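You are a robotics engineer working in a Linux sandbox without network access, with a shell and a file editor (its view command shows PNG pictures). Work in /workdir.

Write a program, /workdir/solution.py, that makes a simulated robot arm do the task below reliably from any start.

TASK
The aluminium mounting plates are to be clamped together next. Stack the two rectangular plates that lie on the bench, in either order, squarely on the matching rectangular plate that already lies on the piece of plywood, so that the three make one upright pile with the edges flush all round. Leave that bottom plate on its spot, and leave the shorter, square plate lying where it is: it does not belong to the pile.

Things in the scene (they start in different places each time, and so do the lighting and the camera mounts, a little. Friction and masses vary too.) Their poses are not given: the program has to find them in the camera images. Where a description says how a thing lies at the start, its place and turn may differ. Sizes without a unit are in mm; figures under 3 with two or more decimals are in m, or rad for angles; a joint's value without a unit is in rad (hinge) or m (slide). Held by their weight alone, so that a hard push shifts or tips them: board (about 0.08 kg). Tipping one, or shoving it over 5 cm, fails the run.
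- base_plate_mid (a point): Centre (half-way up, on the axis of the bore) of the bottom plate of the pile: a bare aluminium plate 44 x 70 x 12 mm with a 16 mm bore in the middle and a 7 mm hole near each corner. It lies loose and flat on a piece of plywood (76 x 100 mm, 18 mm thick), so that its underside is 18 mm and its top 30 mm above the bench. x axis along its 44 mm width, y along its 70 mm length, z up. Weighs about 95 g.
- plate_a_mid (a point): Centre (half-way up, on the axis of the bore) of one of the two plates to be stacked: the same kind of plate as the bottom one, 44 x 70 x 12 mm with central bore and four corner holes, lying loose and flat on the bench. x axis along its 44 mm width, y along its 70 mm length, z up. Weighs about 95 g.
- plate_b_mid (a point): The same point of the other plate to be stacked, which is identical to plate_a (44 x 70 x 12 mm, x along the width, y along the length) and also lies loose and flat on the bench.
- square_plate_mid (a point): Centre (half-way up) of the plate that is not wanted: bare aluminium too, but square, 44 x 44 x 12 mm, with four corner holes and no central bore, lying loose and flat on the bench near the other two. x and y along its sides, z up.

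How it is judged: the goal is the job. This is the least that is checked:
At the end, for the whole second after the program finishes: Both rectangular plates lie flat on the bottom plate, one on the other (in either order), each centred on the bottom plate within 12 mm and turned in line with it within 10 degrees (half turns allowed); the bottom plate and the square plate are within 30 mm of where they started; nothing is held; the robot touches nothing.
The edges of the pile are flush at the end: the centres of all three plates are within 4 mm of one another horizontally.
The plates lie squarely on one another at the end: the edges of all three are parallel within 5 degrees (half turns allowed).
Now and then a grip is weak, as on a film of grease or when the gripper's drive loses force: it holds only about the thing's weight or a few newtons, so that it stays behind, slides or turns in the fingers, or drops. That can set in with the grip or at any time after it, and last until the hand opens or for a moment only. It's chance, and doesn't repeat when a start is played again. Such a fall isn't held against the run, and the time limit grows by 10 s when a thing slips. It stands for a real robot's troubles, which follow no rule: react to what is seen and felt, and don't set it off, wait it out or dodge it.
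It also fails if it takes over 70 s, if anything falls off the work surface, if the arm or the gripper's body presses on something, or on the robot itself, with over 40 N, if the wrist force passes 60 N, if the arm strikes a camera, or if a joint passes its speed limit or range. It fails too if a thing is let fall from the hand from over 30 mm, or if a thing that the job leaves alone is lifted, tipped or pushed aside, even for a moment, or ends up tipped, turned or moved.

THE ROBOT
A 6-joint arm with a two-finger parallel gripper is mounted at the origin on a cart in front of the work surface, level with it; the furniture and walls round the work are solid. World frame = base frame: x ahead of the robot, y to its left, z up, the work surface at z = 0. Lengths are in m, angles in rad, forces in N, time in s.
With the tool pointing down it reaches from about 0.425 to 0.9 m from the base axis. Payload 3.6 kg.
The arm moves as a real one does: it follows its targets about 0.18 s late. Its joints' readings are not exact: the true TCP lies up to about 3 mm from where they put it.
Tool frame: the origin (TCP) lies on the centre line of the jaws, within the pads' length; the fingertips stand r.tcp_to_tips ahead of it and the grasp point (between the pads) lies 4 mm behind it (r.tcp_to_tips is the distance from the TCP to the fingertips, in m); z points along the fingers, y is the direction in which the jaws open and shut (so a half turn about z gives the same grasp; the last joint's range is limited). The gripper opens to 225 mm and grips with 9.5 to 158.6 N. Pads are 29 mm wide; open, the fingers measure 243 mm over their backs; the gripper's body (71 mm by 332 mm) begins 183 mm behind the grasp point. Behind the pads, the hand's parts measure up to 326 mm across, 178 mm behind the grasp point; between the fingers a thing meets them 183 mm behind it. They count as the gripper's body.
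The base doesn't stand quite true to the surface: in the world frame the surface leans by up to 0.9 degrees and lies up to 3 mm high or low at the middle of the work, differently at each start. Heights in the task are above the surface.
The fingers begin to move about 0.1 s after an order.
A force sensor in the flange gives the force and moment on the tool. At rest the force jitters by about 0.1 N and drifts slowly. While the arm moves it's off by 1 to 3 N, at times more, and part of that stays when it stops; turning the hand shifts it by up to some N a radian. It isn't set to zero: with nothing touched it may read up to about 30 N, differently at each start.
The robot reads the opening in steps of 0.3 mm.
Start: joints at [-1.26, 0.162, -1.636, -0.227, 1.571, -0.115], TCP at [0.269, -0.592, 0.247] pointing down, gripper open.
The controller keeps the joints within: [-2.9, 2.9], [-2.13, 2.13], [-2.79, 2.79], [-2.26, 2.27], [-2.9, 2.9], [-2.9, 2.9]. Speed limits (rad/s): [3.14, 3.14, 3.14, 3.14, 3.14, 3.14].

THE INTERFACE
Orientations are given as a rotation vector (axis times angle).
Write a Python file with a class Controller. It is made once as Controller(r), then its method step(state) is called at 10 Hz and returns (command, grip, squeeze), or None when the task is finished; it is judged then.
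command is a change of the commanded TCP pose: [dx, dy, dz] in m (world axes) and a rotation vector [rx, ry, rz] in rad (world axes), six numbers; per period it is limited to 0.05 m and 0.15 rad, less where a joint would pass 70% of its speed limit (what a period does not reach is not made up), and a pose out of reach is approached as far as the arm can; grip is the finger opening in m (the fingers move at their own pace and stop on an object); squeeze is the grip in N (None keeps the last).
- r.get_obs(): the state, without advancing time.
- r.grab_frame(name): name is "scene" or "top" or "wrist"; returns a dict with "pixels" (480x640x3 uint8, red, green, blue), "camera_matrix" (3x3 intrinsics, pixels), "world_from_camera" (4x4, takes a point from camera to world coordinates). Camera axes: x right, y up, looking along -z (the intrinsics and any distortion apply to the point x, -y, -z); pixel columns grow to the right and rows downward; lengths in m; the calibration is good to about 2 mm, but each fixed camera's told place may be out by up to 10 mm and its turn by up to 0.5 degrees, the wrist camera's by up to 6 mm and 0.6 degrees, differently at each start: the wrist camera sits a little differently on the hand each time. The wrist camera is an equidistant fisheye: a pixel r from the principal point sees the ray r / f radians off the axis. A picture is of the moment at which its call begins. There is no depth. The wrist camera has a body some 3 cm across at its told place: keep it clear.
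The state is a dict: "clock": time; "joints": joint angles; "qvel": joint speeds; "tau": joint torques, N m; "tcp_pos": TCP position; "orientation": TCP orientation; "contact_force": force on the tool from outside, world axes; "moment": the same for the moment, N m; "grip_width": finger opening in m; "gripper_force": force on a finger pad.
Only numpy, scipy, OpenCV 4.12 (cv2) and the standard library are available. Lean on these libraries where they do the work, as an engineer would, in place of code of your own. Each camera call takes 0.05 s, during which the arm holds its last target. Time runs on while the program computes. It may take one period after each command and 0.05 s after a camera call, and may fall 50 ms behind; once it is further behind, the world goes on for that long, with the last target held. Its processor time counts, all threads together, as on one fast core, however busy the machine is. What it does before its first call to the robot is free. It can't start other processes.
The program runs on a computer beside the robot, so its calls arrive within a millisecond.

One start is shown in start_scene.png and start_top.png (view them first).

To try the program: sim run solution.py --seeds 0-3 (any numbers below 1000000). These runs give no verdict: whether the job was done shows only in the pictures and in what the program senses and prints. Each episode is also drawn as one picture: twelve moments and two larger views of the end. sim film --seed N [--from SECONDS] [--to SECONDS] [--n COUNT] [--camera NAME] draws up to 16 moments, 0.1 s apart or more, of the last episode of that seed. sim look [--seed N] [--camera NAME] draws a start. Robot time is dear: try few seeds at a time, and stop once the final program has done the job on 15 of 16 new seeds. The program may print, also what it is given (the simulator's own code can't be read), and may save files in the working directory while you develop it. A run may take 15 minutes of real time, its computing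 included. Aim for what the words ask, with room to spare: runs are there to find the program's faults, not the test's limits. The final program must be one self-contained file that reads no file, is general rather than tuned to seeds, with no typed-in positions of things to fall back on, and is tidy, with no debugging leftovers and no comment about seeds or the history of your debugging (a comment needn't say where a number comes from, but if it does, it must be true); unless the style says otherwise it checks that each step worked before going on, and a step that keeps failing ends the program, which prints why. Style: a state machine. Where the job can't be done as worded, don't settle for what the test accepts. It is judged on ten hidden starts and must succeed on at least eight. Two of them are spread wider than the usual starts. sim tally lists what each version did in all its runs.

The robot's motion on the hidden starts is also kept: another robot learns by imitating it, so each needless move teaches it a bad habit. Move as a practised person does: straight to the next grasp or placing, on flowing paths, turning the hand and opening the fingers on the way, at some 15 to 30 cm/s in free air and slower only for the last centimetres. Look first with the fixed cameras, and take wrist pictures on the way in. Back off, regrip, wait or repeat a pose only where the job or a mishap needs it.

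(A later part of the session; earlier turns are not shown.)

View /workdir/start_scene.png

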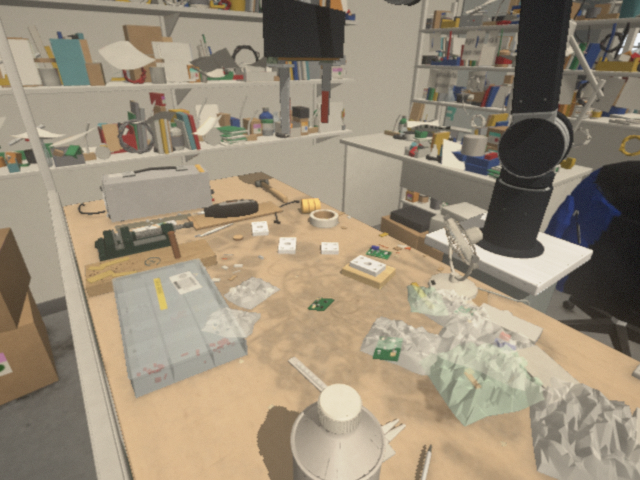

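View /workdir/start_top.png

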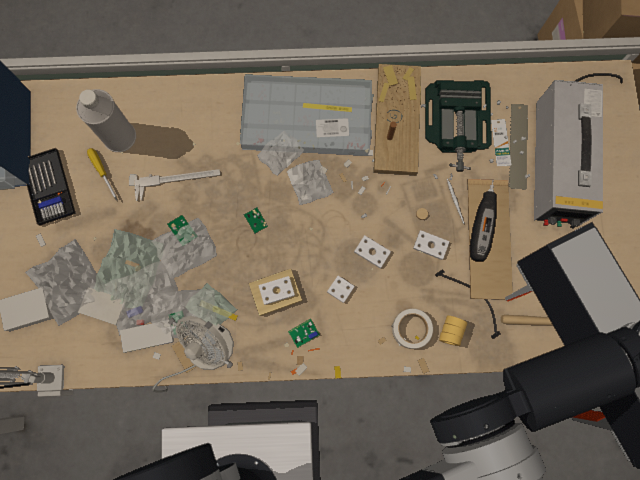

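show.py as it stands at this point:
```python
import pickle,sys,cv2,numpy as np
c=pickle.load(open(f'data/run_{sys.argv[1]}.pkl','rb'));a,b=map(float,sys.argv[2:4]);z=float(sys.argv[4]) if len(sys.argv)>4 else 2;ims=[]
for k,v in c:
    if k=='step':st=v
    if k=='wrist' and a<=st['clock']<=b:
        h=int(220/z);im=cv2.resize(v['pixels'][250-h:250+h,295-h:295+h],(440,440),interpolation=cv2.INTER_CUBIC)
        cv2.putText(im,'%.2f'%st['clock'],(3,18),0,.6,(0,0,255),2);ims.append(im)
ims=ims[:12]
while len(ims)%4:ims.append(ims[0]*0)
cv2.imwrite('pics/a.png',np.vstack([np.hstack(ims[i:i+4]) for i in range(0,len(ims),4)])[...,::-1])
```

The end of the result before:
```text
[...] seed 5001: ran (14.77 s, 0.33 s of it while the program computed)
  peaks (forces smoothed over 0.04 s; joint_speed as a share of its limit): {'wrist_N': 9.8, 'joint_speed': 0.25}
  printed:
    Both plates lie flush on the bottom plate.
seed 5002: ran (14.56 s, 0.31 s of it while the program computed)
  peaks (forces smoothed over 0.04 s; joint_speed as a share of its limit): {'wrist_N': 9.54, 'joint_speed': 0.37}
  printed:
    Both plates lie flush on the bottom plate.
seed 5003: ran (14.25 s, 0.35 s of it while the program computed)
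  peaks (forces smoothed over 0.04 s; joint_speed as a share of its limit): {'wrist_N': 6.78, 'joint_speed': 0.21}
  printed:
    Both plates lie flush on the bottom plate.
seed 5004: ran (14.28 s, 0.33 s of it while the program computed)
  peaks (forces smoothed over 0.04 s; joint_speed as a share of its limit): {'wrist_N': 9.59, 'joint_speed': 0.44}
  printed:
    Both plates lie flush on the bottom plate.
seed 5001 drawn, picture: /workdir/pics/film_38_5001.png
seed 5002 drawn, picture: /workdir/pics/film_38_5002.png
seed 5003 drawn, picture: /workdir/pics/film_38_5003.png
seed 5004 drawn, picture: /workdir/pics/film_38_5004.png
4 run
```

```bash
cd /workdir && cat > ends.py <<'E'
import subprocess,sys,re,cv2,numpy as np
def film(seed,cam,t0,t1,n):
    o=subprocess.run(f'sim film --seed {seed} --from {t0} --to {t1} --n {n} --camera {cam}',shell=True,capture_output=True,text=True)
    m=re.search(r'/\S+png',o.stdout)
    if not m: print(o.stdout,o.stderr)
    return cv2.imread(m.group(0))
rows=[]
for a in sys.argv[1:]:
    seed,T=a.split(':');T=float(T)
    w=film(seed,'wrist',T-.2,T,1);s=film(seed,'scene',T-.2,T,1);s0=film(seed,'scene',0,.1,1)
    w,s,s0=(cv2.resize(i,(1280,960),interpolation=cv2.INTER_CUBIC) for i in (w,s,s0))
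    W=cv2.resize(w[390:570,490:700],(490,420),interpolation=cv2.INTER_CUBIC)
    S,S0=(cv2.resize(i[380:680,440:940],(700,420),interpolation=cv2.INTER_CUBIC) for i in (s,s0))
    rows.append(cv2.putText(np.hstack([S0,S,W]),seed,(5,25),0,.9,(0,0,255),2))
cv2.imwrite('pics/a.png',np.vstack(rows))
E
python3 ends.py 5001:14.77 5002:14.56 5003:14.25 5004:14.28
```

View /workdir/pics/a.png

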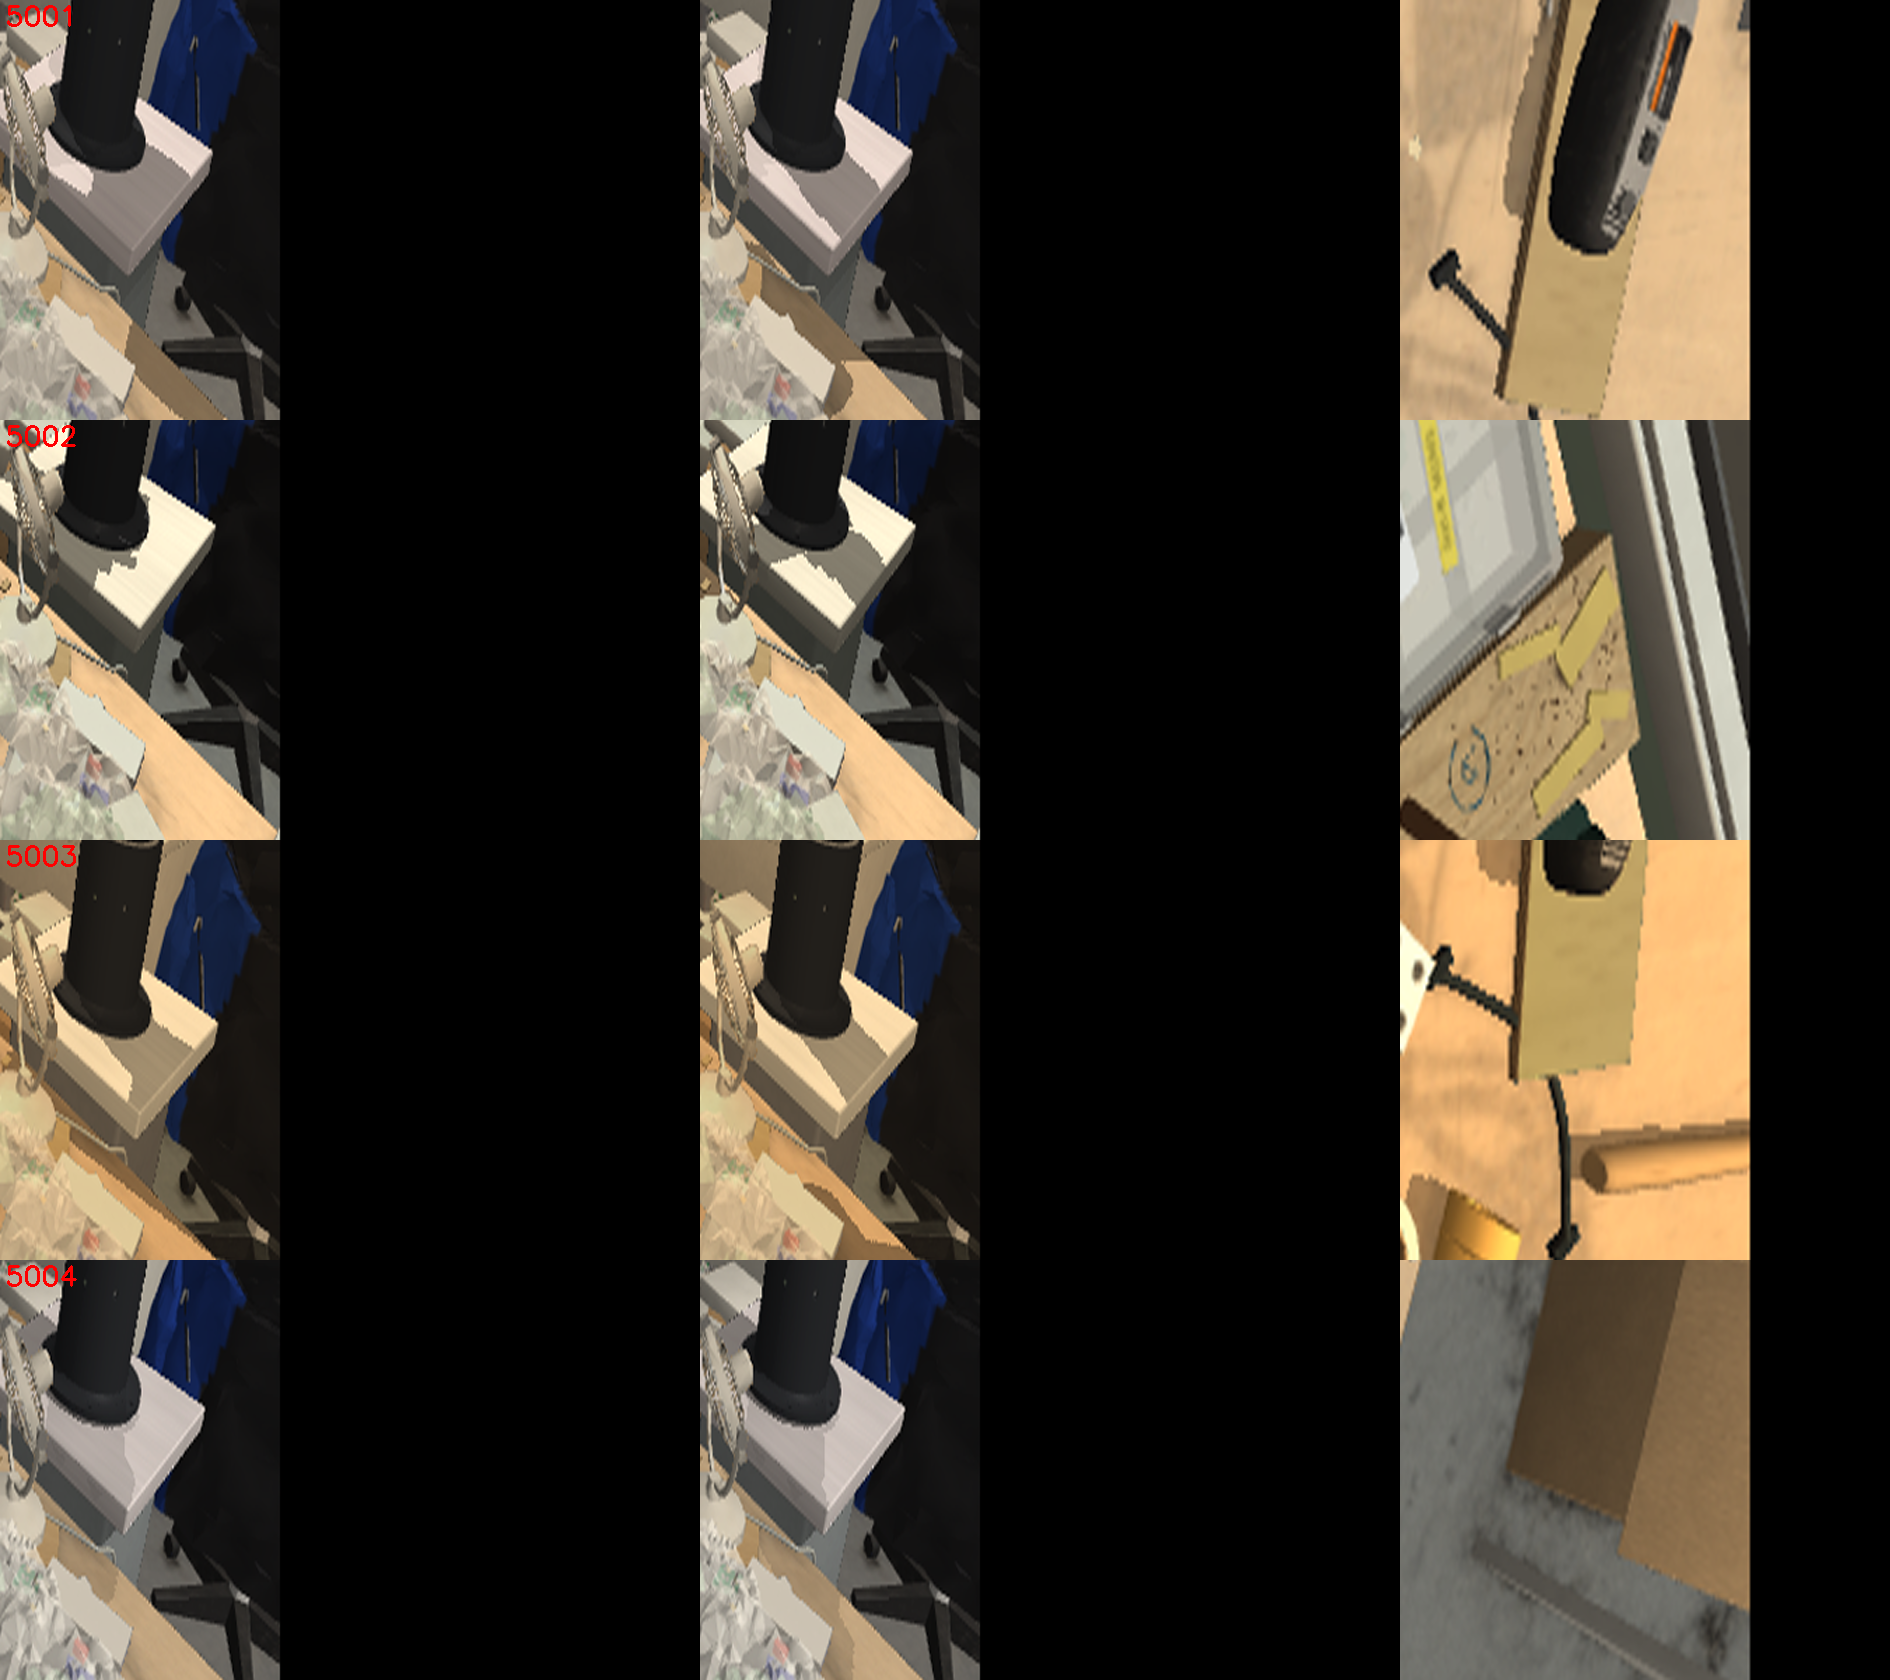

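```bash
cd /workdir && sed -i 's/    return cv2.imread(m.group(0))/    i=cv2.imread(m.group(0));h=i.shape[1]\/\/2;return i[:h*3\/\/4,:h]/' ends.py && python3 ends.py 5001:14.77 5002:14.56 5003:14.25 5004:14.28
```

View /workdir/pics/a.png

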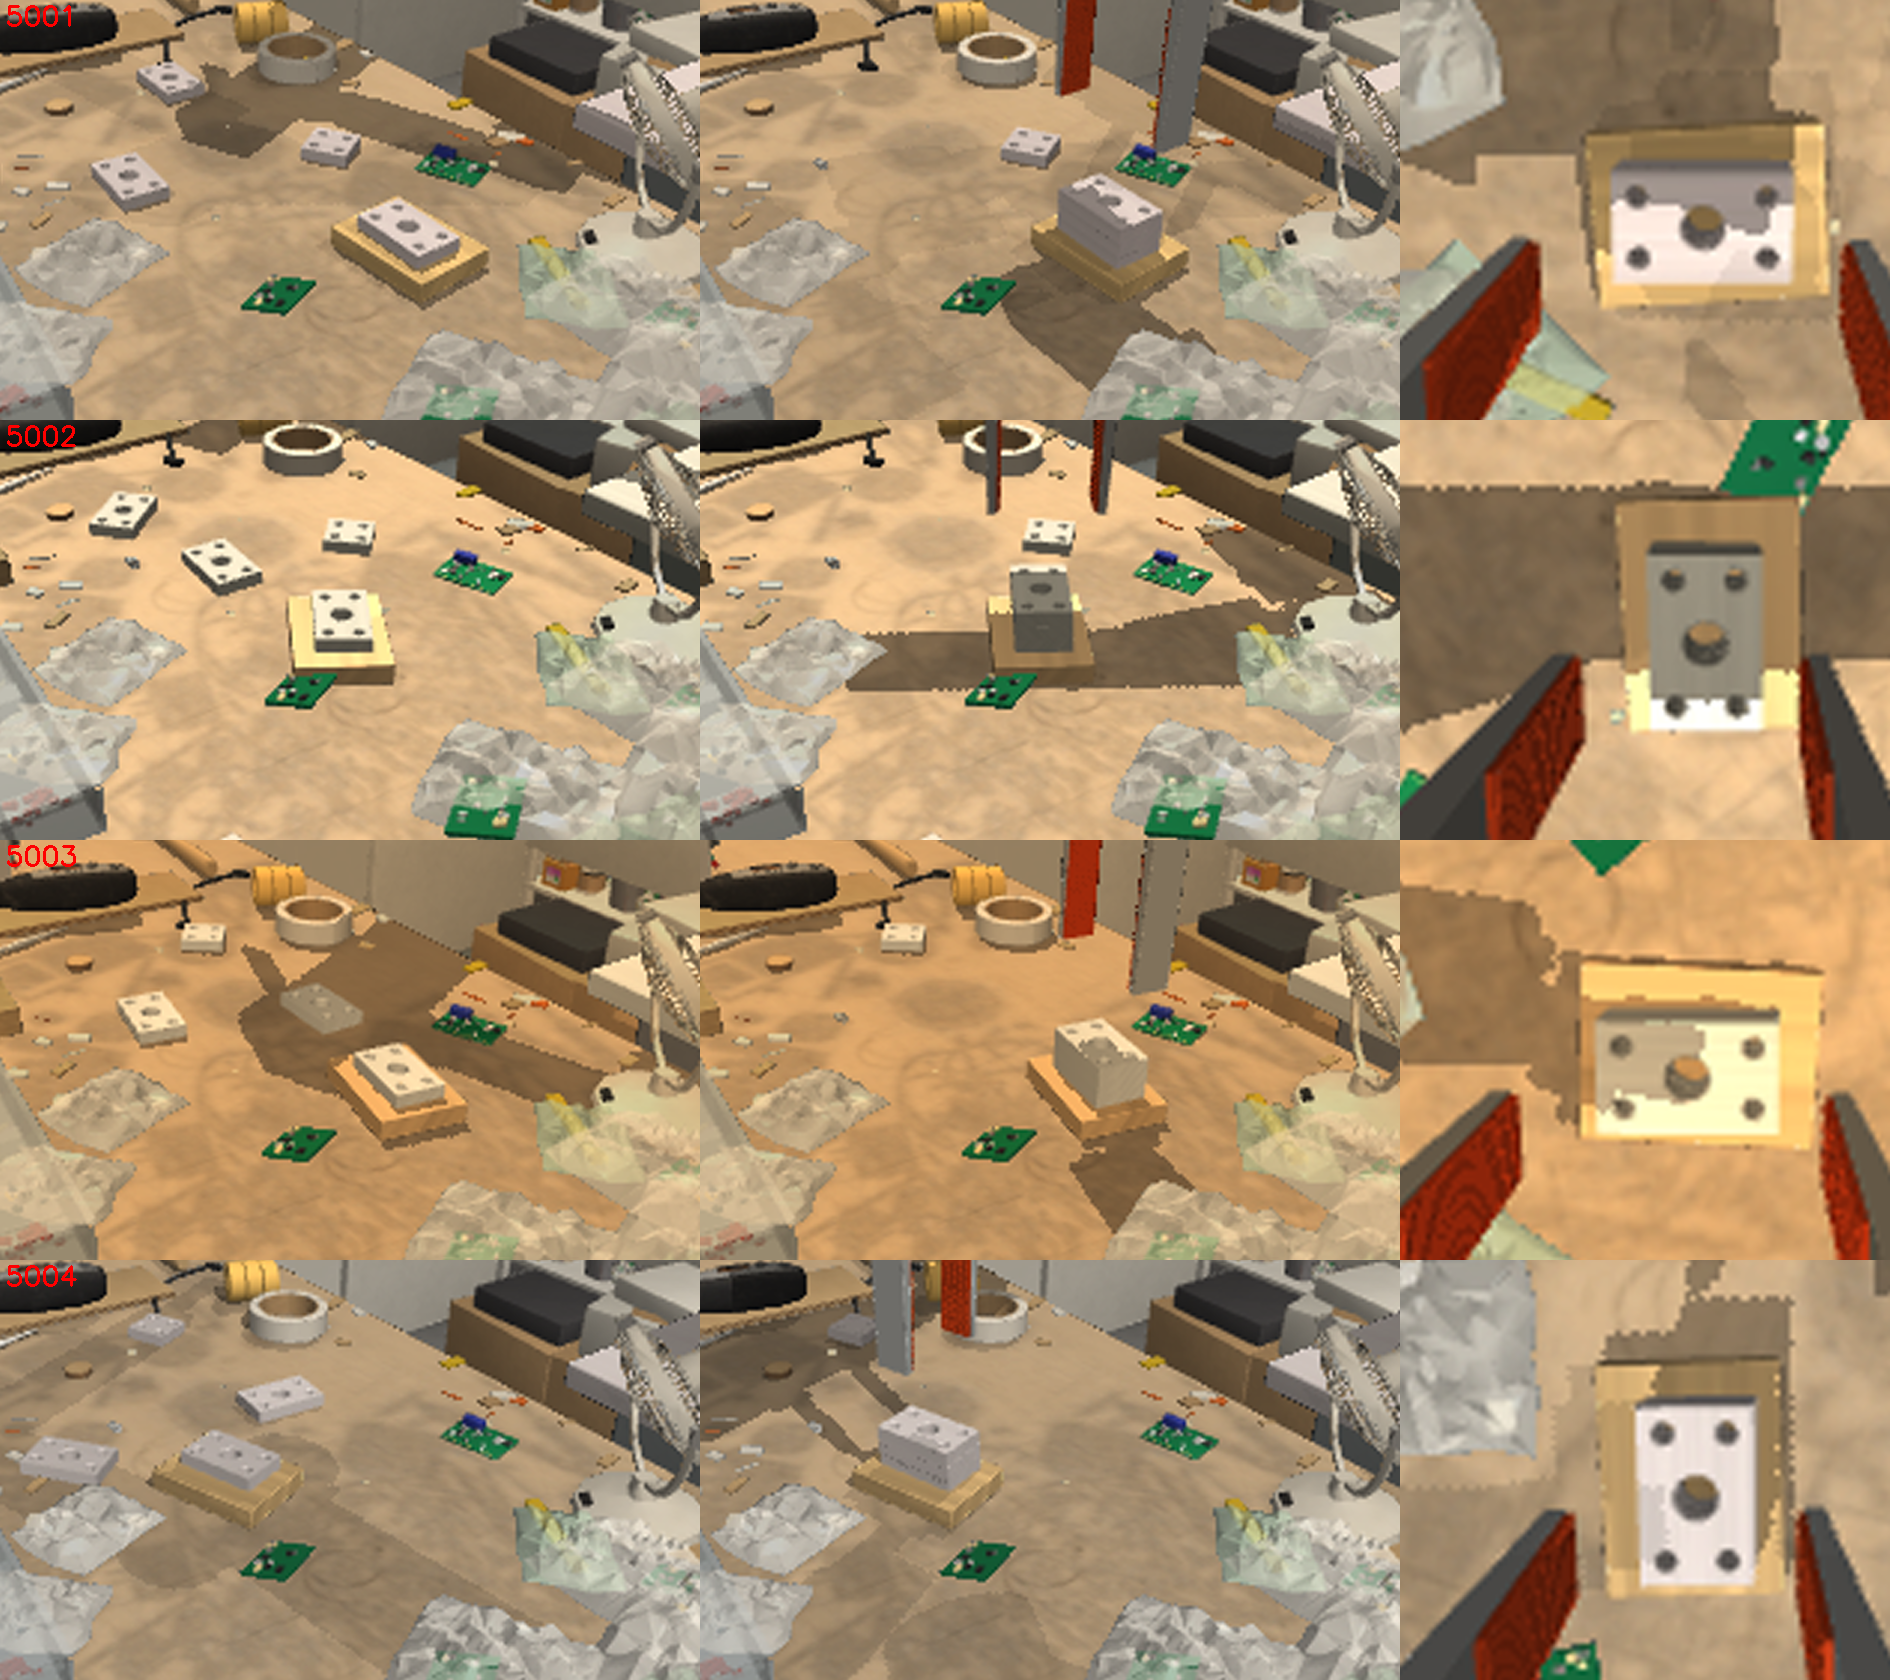

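```bash
cd /workdir && cat > batch.sh <<'E'
sim run solution.py --seeds $1 | grep -v drawn | tee last.txt
python3 ends.py $(sed -nE 's/^seed ([0-9]+): [^(]*\(([0-9.]+) s.*/\1:\2/p' last.txt)
E
bash batch.sh 5005-5008
```

View /workdir/pics/a.png

```text
seed 5005: ran (15.47 s, 0.32 s of it while the program computed)
  peaks (forces smoothed over 0.04 s; joint_speed as a share of its limit): {'wrist_N': 7.44, 'joint_speed': 0.28}
  printed:
    Both plates lie flush on the bottom plate.
seed 5006: ran (15.34 s, 0.34 s of it while the program computed)
  peaks (forces smoothed over 0.04 s; joint_speed as a share of its limit): {'wrist_N': 8.17, 'joint_speed': 0.19}
  printed:
    Both plates lie flush on the bottom plate.
seed 5007: ran (14.53 s, 0.33 s of it while the program computed)
  peaks (forces smoothed over 0.04 s; joint_speed as a share of its limit): {'wrist_N': 10.38, 'joint_speed': 0.38}
  printed:
    Both plates lie flush on the bottom plate.
seed 5008: ran (14.77 s, 0.33 s of it while the program computed)
  peaks (forces smoothed over 0.04 s; joint_speed as a share of its limit): {'wrist_N': 6.71, 'joint_speed': 0.32}
  printed:
    Both plates lie flush on the bottom plate.
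4 run
```

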